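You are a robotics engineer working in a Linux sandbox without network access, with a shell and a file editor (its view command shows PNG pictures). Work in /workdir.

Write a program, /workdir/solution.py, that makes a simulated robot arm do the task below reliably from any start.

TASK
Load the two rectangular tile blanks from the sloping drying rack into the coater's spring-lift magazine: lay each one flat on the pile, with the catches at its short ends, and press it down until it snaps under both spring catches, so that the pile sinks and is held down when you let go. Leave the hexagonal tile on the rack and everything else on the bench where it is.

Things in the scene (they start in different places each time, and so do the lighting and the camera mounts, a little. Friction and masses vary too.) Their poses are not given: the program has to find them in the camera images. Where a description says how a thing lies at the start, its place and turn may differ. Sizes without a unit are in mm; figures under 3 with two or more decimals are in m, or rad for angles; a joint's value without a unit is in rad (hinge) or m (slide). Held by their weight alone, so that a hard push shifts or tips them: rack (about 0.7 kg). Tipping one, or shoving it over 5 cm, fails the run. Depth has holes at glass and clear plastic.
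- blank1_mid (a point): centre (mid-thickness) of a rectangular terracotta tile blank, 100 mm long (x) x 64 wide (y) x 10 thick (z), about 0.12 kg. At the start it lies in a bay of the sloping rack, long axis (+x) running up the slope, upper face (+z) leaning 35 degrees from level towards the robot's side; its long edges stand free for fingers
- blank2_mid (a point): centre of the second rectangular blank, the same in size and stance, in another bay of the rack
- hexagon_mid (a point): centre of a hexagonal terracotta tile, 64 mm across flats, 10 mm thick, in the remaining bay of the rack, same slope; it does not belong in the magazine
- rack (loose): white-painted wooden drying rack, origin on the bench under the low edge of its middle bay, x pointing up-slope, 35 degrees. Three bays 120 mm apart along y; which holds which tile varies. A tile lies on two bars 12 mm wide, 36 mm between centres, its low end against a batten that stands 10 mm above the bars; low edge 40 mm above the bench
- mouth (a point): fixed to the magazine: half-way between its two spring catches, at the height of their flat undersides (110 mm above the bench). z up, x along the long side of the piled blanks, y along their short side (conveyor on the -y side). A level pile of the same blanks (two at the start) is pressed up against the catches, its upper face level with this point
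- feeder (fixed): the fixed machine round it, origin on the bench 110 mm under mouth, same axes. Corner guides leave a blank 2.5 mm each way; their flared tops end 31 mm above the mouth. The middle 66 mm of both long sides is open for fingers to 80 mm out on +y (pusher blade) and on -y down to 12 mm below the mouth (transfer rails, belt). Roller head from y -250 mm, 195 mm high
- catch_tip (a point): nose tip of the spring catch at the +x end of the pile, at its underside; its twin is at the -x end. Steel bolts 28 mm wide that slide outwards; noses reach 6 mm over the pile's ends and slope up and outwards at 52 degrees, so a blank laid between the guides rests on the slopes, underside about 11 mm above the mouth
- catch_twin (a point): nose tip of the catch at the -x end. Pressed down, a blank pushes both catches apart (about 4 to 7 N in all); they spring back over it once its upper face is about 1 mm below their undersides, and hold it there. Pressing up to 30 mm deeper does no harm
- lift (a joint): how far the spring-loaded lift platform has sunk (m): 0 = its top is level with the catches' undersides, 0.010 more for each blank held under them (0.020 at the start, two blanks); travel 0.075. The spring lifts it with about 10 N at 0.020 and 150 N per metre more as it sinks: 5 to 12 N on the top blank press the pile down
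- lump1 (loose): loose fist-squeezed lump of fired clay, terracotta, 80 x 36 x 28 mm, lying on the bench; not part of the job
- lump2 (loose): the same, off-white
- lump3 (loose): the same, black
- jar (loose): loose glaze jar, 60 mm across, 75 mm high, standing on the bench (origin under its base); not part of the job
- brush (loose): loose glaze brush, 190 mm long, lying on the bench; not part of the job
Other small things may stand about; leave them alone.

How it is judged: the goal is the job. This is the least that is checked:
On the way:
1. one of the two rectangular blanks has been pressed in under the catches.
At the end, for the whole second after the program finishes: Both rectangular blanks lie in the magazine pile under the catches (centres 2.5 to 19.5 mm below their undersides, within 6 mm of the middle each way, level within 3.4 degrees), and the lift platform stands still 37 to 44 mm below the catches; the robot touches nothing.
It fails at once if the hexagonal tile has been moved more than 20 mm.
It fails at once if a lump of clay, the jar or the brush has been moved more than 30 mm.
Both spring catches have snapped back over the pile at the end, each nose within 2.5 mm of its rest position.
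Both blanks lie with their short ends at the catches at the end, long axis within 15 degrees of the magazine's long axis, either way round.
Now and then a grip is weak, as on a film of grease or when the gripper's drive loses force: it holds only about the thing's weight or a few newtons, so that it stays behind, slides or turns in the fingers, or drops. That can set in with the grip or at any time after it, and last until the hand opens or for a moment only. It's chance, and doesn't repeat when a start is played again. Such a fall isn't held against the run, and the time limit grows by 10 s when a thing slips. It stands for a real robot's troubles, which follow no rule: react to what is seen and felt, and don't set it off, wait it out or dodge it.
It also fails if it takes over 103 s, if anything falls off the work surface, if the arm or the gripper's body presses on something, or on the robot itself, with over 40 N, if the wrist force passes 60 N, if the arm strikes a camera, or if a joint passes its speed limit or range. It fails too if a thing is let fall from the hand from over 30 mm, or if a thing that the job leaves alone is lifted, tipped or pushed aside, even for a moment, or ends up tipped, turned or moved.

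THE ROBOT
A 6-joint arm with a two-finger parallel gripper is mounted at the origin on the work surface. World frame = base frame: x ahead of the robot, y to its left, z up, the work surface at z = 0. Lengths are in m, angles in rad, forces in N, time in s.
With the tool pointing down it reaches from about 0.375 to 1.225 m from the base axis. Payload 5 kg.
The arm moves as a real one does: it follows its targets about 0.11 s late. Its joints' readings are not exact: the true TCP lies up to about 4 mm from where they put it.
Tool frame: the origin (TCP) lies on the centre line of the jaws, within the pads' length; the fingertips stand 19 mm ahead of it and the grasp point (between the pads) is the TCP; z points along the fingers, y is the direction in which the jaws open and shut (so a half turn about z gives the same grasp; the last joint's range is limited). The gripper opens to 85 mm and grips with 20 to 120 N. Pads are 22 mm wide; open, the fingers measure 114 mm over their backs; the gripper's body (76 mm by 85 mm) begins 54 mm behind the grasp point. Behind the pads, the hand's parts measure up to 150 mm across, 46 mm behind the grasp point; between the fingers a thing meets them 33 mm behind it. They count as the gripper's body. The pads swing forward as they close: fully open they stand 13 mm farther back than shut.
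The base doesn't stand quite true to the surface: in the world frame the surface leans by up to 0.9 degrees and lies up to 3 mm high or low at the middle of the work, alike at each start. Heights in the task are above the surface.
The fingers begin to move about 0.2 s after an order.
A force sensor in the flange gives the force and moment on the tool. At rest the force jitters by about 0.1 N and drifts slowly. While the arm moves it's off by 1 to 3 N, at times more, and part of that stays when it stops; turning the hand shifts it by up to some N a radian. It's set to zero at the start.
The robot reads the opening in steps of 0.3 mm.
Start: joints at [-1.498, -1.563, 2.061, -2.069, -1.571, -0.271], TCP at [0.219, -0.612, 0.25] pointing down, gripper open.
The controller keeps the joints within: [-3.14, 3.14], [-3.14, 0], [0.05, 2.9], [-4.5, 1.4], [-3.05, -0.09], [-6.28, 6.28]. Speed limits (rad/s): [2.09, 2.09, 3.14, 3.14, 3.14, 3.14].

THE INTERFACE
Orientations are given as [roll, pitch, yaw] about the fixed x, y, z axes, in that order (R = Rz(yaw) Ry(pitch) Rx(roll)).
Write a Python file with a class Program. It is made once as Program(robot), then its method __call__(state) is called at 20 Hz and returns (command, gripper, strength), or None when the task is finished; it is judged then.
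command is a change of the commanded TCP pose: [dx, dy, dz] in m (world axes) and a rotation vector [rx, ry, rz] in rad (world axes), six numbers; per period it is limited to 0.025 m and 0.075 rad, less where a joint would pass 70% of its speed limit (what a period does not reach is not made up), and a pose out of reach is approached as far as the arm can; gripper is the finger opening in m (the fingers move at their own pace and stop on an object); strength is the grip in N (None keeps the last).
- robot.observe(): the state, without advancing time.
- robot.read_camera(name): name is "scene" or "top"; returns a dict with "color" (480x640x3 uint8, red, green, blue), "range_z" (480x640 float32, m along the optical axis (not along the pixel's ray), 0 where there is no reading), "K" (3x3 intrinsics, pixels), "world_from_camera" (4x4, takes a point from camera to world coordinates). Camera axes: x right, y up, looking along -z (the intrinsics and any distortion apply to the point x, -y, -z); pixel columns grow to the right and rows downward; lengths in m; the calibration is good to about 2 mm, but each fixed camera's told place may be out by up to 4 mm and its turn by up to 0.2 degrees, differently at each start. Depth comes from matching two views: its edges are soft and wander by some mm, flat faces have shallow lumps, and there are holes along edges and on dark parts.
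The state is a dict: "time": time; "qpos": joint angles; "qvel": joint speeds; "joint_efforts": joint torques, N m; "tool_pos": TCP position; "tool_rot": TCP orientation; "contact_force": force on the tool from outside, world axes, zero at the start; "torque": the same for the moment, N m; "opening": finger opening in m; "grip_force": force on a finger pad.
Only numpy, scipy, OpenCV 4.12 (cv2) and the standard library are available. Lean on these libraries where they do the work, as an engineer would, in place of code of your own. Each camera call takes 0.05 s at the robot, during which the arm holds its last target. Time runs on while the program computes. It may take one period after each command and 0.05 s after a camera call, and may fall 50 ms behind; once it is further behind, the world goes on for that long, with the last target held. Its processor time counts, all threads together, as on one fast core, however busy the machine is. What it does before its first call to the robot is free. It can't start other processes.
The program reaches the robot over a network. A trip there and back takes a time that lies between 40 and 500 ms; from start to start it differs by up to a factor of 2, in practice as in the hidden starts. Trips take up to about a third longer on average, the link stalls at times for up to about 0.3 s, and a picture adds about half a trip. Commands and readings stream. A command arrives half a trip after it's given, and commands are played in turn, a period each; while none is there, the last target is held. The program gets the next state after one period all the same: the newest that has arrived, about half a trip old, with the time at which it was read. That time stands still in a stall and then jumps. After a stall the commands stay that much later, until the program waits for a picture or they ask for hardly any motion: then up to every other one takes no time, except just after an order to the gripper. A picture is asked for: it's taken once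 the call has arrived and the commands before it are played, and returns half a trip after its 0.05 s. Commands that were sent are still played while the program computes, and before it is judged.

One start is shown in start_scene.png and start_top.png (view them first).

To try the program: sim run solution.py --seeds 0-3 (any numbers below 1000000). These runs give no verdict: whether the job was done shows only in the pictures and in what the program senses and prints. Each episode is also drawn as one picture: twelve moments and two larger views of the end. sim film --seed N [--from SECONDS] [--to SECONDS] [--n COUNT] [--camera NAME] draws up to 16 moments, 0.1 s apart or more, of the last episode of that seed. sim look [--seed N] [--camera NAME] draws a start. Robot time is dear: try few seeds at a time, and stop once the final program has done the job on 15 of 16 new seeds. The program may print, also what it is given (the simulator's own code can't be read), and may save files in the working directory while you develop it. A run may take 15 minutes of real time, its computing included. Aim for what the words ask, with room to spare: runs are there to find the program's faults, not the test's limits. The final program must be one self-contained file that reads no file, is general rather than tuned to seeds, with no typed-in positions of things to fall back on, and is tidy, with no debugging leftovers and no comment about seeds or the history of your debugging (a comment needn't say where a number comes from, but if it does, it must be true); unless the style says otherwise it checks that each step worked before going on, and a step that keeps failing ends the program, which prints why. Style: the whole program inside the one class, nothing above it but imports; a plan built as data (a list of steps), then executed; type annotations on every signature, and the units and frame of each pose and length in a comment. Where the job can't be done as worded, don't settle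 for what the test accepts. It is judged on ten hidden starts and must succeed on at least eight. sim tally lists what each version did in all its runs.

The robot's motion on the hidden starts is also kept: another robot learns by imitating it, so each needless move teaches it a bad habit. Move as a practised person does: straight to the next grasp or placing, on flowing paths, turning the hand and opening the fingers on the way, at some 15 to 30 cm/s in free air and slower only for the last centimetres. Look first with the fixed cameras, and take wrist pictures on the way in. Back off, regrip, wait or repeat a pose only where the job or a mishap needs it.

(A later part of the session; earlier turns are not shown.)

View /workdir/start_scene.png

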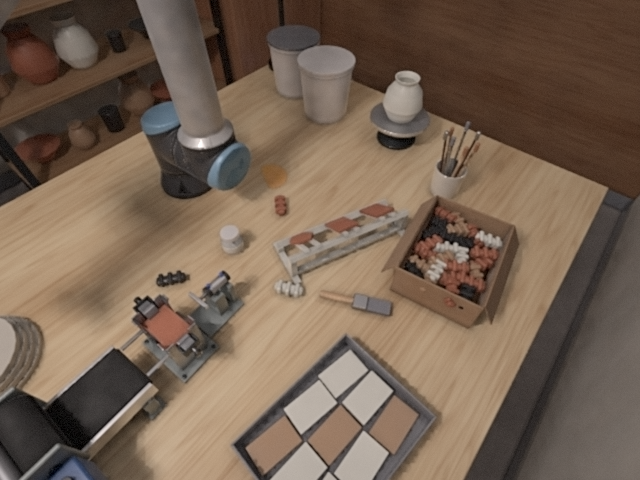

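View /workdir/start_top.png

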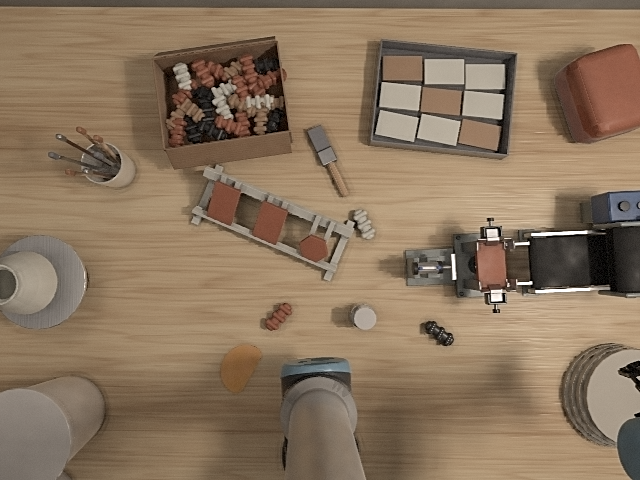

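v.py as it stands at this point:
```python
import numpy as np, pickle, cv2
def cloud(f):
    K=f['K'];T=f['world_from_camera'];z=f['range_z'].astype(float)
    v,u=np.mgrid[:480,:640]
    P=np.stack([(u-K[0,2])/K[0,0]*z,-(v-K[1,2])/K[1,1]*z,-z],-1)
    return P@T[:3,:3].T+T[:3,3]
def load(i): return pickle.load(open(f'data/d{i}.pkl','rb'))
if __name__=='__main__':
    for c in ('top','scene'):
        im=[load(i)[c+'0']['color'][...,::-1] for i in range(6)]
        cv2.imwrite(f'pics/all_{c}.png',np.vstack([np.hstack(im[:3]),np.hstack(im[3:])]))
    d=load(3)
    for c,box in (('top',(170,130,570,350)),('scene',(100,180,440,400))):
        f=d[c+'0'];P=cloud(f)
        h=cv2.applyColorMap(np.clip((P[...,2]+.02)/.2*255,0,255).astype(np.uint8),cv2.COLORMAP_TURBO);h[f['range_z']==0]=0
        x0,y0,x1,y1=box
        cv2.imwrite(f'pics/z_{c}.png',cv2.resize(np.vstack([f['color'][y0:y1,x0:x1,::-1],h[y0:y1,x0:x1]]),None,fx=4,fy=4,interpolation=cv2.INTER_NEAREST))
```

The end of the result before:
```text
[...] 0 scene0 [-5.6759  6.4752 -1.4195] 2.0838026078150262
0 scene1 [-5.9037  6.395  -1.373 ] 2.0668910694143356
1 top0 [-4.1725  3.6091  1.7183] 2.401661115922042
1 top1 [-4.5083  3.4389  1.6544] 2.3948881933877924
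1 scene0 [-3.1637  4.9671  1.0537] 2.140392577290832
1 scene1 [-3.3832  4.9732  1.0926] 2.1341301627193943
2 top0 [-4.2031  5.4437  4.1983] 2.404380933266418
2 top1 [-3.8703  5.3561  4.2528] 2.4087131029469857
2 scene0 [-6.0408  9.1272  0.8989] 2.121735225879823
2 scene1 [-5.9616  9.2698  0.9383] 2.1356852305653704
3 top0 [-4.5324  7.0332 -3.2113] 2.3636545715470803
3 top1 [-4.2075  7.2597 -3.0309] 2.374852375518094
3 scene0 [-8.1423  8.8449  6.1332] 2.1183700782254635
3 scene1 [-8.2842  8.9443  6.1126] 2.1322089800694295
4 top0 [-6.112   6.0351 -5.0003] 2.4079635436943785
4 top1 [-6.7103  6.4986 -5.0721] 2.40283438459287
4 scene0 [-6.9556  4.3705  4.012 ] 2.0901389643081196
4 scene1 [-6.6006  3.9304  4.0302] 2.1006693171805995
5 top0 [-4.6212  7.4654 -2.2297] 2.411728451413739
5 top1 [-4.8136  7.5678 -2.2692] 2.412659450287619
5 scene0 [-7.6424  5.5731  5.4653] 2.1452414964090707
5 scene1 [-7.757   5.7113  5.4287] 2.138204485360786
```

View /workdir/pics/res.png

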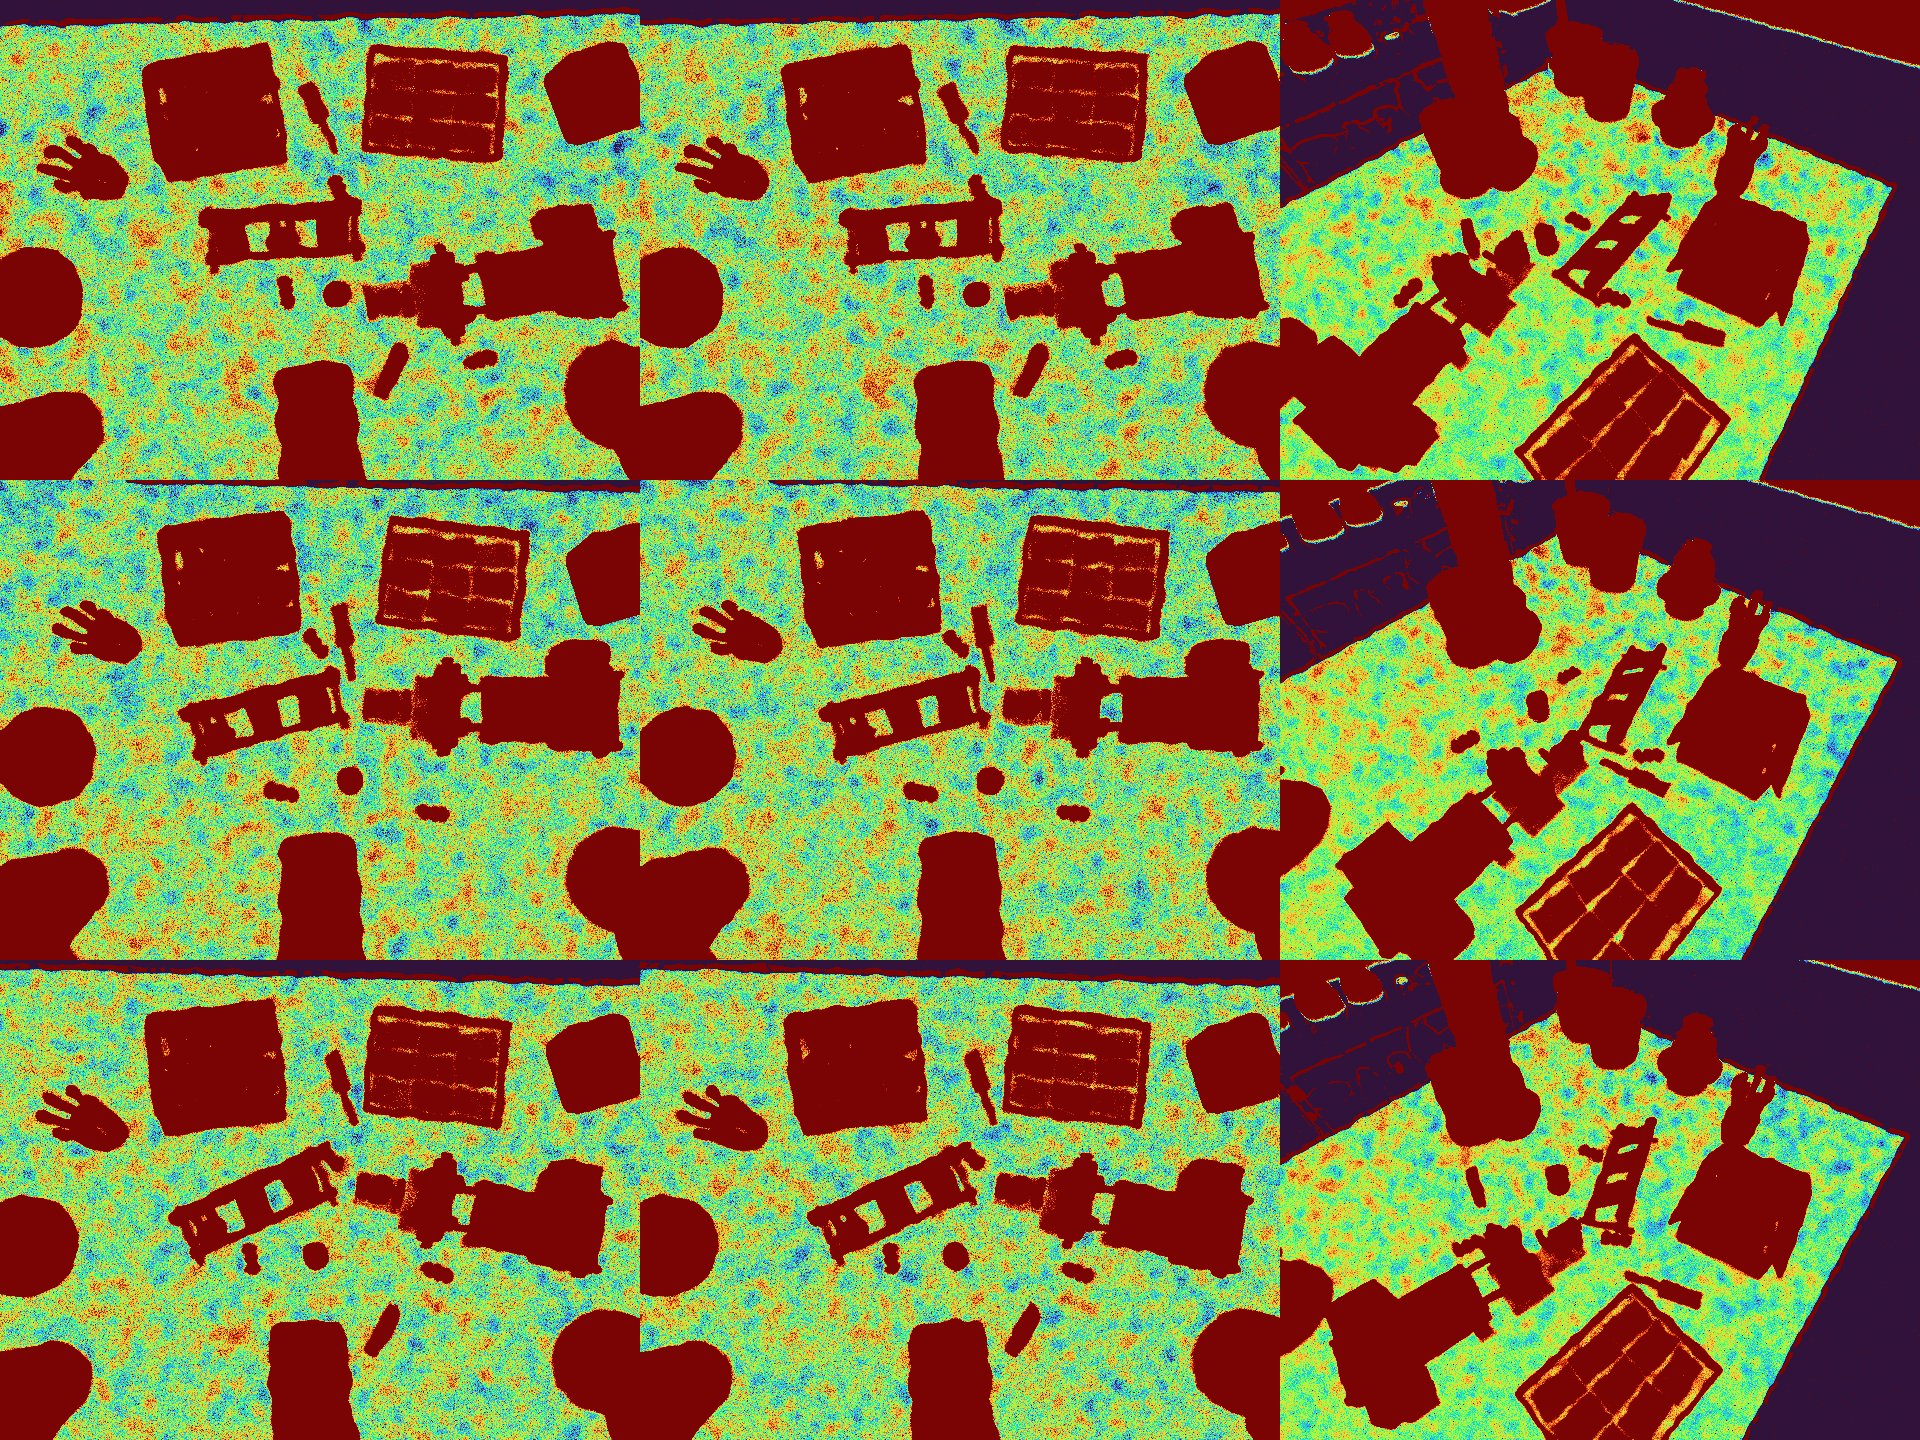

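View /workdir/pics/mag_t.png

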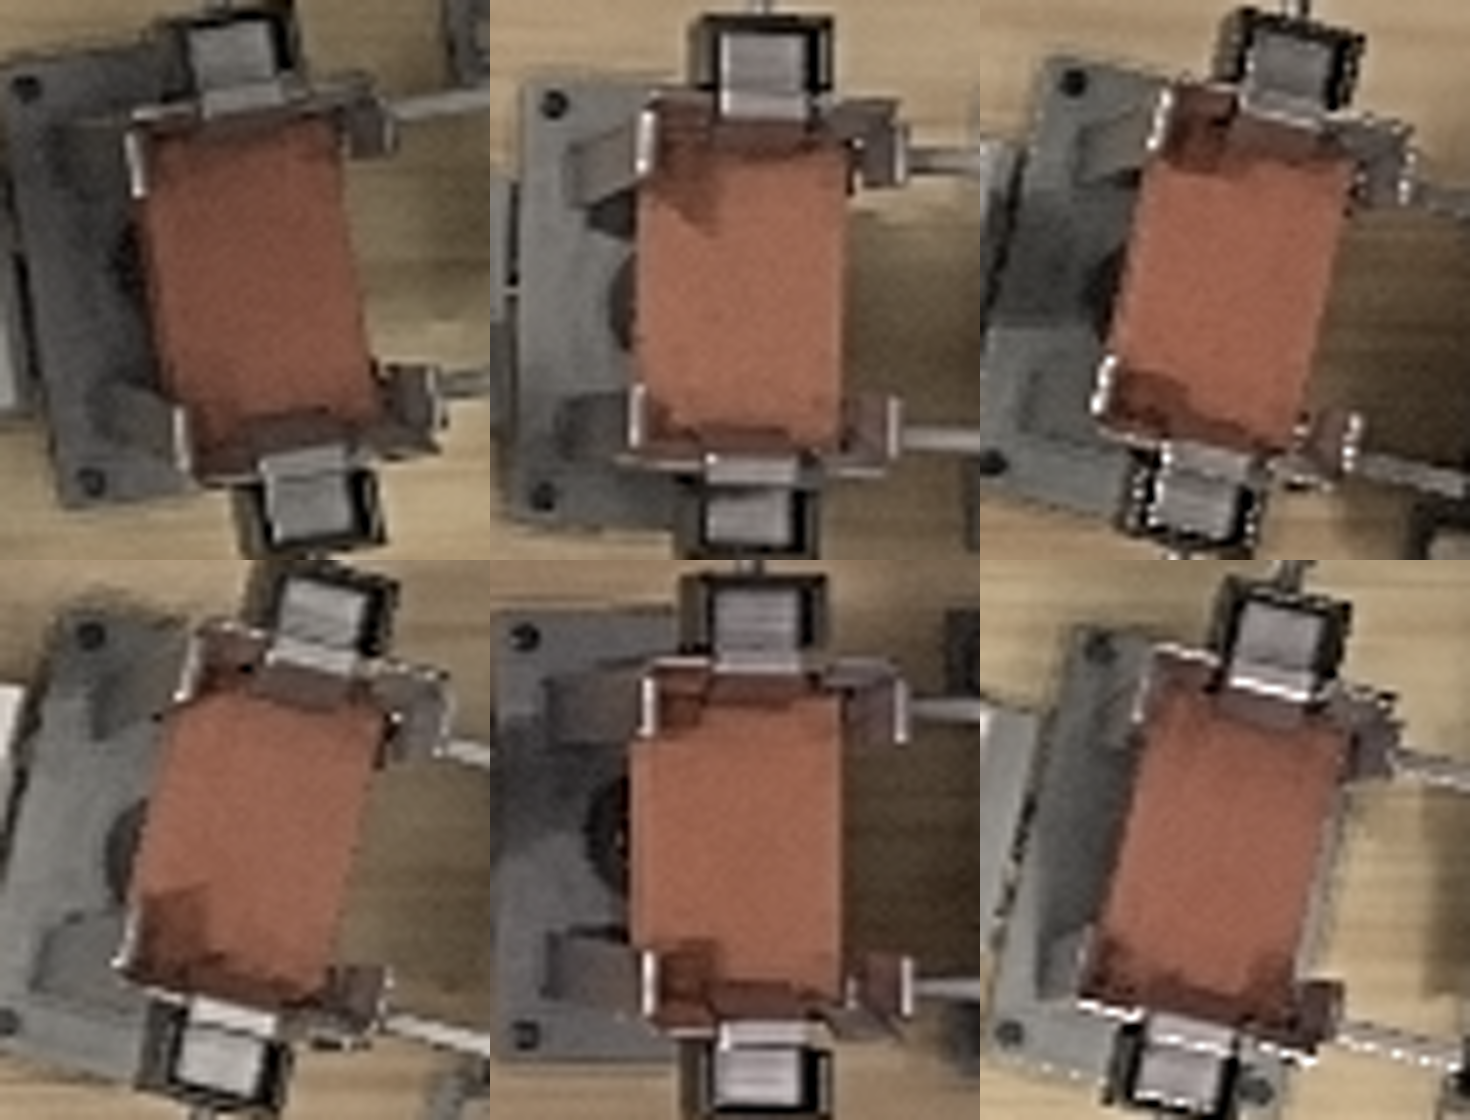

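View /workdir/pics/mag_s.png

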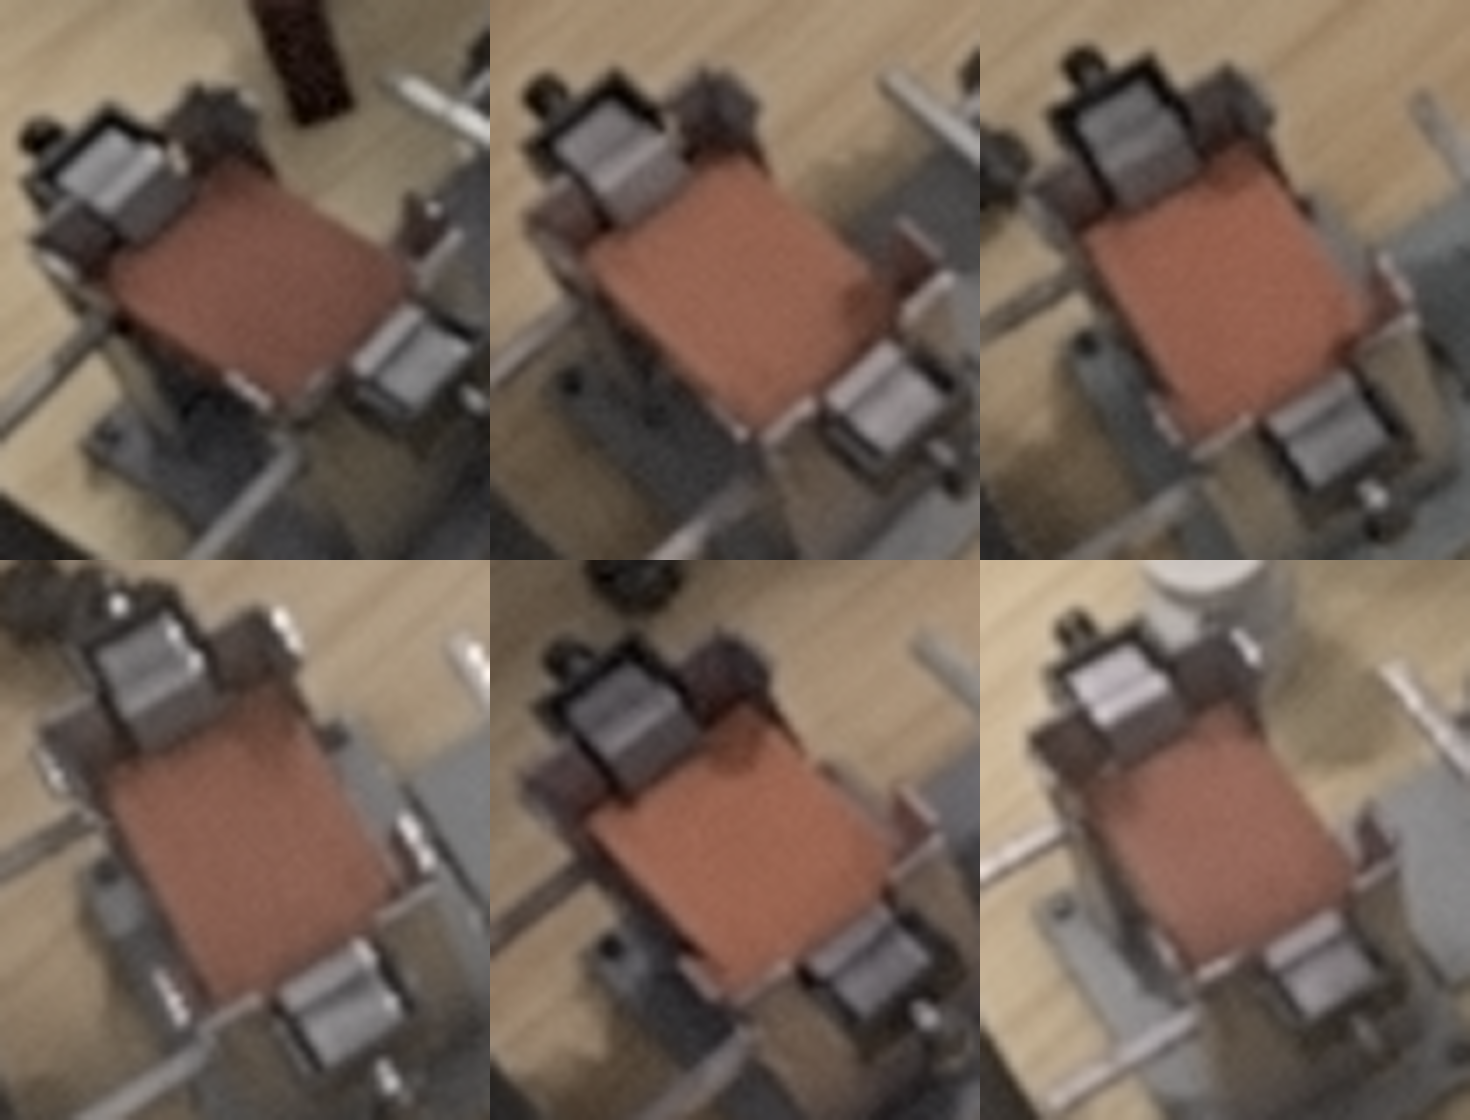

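```bash
cd /workdir; cat > b.py <<'E'
from v import *
np.set_printoptions(precision=4,suppress=True,linewidth=150)
def plane(f,P):
    m=(f['range_z']>0)&(abs(P[...,2])<.025)&(P[...,0]>.15)&(P[...,0]<.85)&(abs(P[...,1])<.55)
    Q=P[m];A=np.c_[Q[:,0],Q[:,1],np.ones(len(Q))];k=np.ones(len(Q),bool)
    for t in (.01,.006,.005,.005):
        co=np.linalg.lstsq(A[k],Q[k,2],rcond=None)[0];r=Q[:,2]-A@co;k=abs(r)<t
    return co
def proj(f,X):
    T=f['world_from_camera'];K=f['K'];c=(X-T[:3,3])@T[:3,:3]
    return (K[0,2]+K[0,0]*c[...,0]/-c[...,2]).astype('f4'),(K[1,2]-K[1,1]*c[...,1]/-c[...,2]).astype('f4')
ims=[];reds=[]
for i in range(6):
    d=load(i);row=[]
    for c in ('top0','scene0'):
        f=d[c];P=cloud(f);co=plane(f,P);H=P[...,2]-P[...,0]*co[0]-P[...,1]*co[1]-co[2]
        col=cv2.GaussianBlur(f['color'].astype('f4'),(0,0),.7);red=(col[...,0]-2*col[...,1]+col[...,2])/(col.sum(-1)+20)
        if i in(0,2,5):reds.append(cv2.applyColorMap(np.clip((red+.03)/.2*255,0,255).astype('u1'),cv2.COLORMAP_TURBO))
        n,L,st,_=cv2.connectedComponentsWithStats(((red>.07)&(f['range_z']>0)&(H>.04)&(H<.125)).astype('u1'))
        for k in range(1,n):
            if st[k,4]<150: continue
            m=cv2.erode((L==k).astype('u1'),np.ones((5,5)))>0
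            if m.sum()<20: continue
            Q=P[m];mu=Q.mean(0)
            if not(.2<mu[0]<.72 and abs(mu[1])<.55):continue
            nn=np.linalg.svd(Q-mu,full_matrices=False)[2][2];nn*=np.sign(nn[2])
            print(i,c,st[k,4],mu,'h',H[m].mean().round(4),'tilt',np.degrees(np.arccos(nn[2])).round(1),np.degrees(np.arctan2(-nn[1],-nn[0])).round(1),np.median(red[m]).round(3))
            if abs(H[m].mean()-.11)<.01 and nn[2]>.95 and c=='top0':
                r=cv2.minAreaRect(P[L==k][:,:2].astype('f4'));yaw=np.radians((r[2]+45)%90-45);c0=np.array(r[0])
        g=np.mgrid[.11:-.11:-.0005,.07:-.07:-.0005]
        X=np.stack([c0[0]+g[0]*np.cos(yaw)-g[1]*np.sin(yaw),c0[1]+g[0]*np.sin(yaw)+g[1]*np.cos(yaw),0*g[0]],-1)
        X[...,2]=X[...,0]*co[0]+X[...,1]*co[1]+co[2]+.125
        u,v=proj(f,X)
        row.append(cv2.remap(f['color'][...,::-1].copy(),u,v,cv2.INTER_CUBIC))
        row.append(cv2.applyColorMap(np.clip((cv2.remap(H.astype('f4'),u,v,cv2.INTER_NEAREST)-.095)/.05*255,0,255).astype('u1'),cv2.COLORMAP_TURBO))
    ims.append(np.vstack(row))
cv2.imwrite('pics/rect.png',np.hstack(ims));cv2.imwrite('pics/red.png',np.vstack([np.hstack(reds[::2]),np.hstack(reds[1::2])]))
E
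python3 b.py
```

View /workdir/pics/rect.png

View /workdir/pics/red.png

```text
0 top0 872 [ 0.555 -0.033  0.077] h 0.0794 tilt 33.7 3.8 0.097
0 top0 875 [0.5422 0.2093 0.0794] h 0.0797 tilt 35.5 -3.2 0.094
0 top0 466 [0.5338 0.0852 0.067 ] h 0.0683 tilt 38.0 7.7 0.095
0 top0 1163 [ 0.4003 -0.2824  0.1061] h 0.1094 tilt 2.2 44.2 0.096
0 top0 357 [ 0.2334 -0.1694  0.0572] h 0.0584 tilt 69.0 63.6 0.092
0 scene0 281 [0.5558 0.1893 0.0873] h 0.0878 tilt 38.3 10.7 0.091
0 scene0 166 [0.5447 0.0685 0.0738] h 0.0751 tilt 34.0 5.2 0.087
0 scene0 414 [ 0.5664 -0.0459  0.0822] h 0.0843 tilt 34.1 12.2 0.091
0 scene0 836 [ 0.4016 -0.2978  0.1073] h 0.11 tilt 0.4 146.5 0.094
1 top0 1114 [ 0.5572 -0.2692  0.1106] h 0.1101 tilt 0.5 -52.8 0.084
1 top0 804 [0.5567 0.031  0.0814] h 0.0798 tilt 35.4 16.9 0.094
1 top0 800 [0.5248 0.1458 0.0843] h 0.0821 tilt 33.8 13.9 0.092
1 top0 437 [0.4763 0.2552 0.0728] h 0.07 tilt 31.6 28.1 0.095
1 scene0 305 [0.531  0.1411 0.0844] h 0.0827 tilt 34.9 21.0 0.089
1 scene0 374 [0.5628 0.0282 0.0832] h 0.0822 tilt 35.3 22.4 0.095
1 scene0 1015 [ 0.5536 -0.2708  0.1093] h 0.1098 tilt 1.1 61.3 0.088
2 top0 905 [0.5732 0.0335 0.0839] h 0.0798 tilt 36.2 30.8 0.11
2 top0 1181 [ 0.5406 -0.2767  0.1122] h 0.1097 tilt 2.1 150.5 0.103
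2 top0 913 [0.5229 0.1428 0.0844] h 0.0795 tilt 35.5 25.1 0.108
2 top0 505 [0.4581 0.2431 0.0732] h 0.0675 tilt 36.4 27.8 0.11
2 top0 368 [ 0.2392 -0.1722  0.0626] h 0.0582 tilt 78.2 61.7 0.099
2 scene0 161 [0.4602 0.2373 0.0752] h 0.0719 tilt 33.5 23.7 0.103
2 scene0 396 [0.524  0.1377 0.0851] h 0.0831 tilt 36.3 26.6 0.103
2 scene0 479 [0.5733 0.0319 0.0834] h 0.0827 tilt 34.8 28.3 0.106
2 scene0 1024 [ 0.5321 -0.2761  0.1076] h 0.1094 tilt 0.5 56.7 0.101
3 top0 1113 [ 0.5576 -0.3284  0.1039] h 0.1097 tilt 1.3 120.3 0.088
3 top0 851 [0.5475 0.2861 0.0772] h 0.0786 tilt 36.7 -0.7 0.089
3 top0 851 [0.5396 0.046  0.0765] h 0.0796 tilt 34.2 -4.9 0.093
3 top0 474 [0.5283 0.1668 0.0657] h 0.0679 tilt 38.8 -2.3 0.091
3 top0 450 [ 0.24   -0.169   0.0545] h 0.0578 tilt 41.8 -107.5 0.107
3 scene0 856 [ 0.5529 -0.3313  0.112 ] h 0.1092 tilt 1.0 82.6 0.081
4 top0 901 [0.5795 0.3197 0.0771] h 0.0806 tilt 37.4 -9.9 0.094
4 top0 871 [0.5247 0.0852 0.075 ] h 0.0797 tilt 35.0 -7.2 0.096
4 top0 480 [0.5362 0.2061 0.0663] h 0.0702 tilt 35.0 -5.4 0.095
4 top0 1315 [ 0.4348 -0.3438  0.1032] h 0.1098 tilt 2.7 -107.5 0.095
4 scene0 197 [0.5852 0.2989 0.0904] h 0.0856 tilt 35.9 -10.8 0.083
4 scene0 253 [0.5363 0.0676 0.0944] h 0.0904 tilt 31.6 -12.1 0.085
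4 scene0 1128 [ 0.4334 -0.3502  0.1127] h 0.1097 tilt 0.7 36.5 0.095
5 top0 787 [0.5848 0.2085 0.0772] h 0.0782 tilt 32.8 17.3 0.086
5 top0 849 [0.5579 0.3259 0.0788] h 0.0788 tilt 35.7 15.6 0.092
5 top0 1223 [ 0.5278 -0.1699  0.1049] h 0.1086 tilt 1.5 -5.6 0.102
5 top0 485 [0.5127 0.4393 0.0689] h 0.0679 tilt 33.8 20.8 0.099
5 top0 337 [ 0.2485 -0.1734  0.0586] h 0.061 tilt 35.3 -113.0 0.085
5 scene0 285 [0.5577 0.316  0.088 ] h 0.0812 tilt 38.1 18.9 0.094
5 scene0 334 [0.5914 0.1974 0.0912] h 0.0853 tilt 29.7 15.4 0.092
5 scene0 671 [ 0.5311 -0.177   0.1146] h 0.1104 tilt 3.0 -111.8 0.087
```

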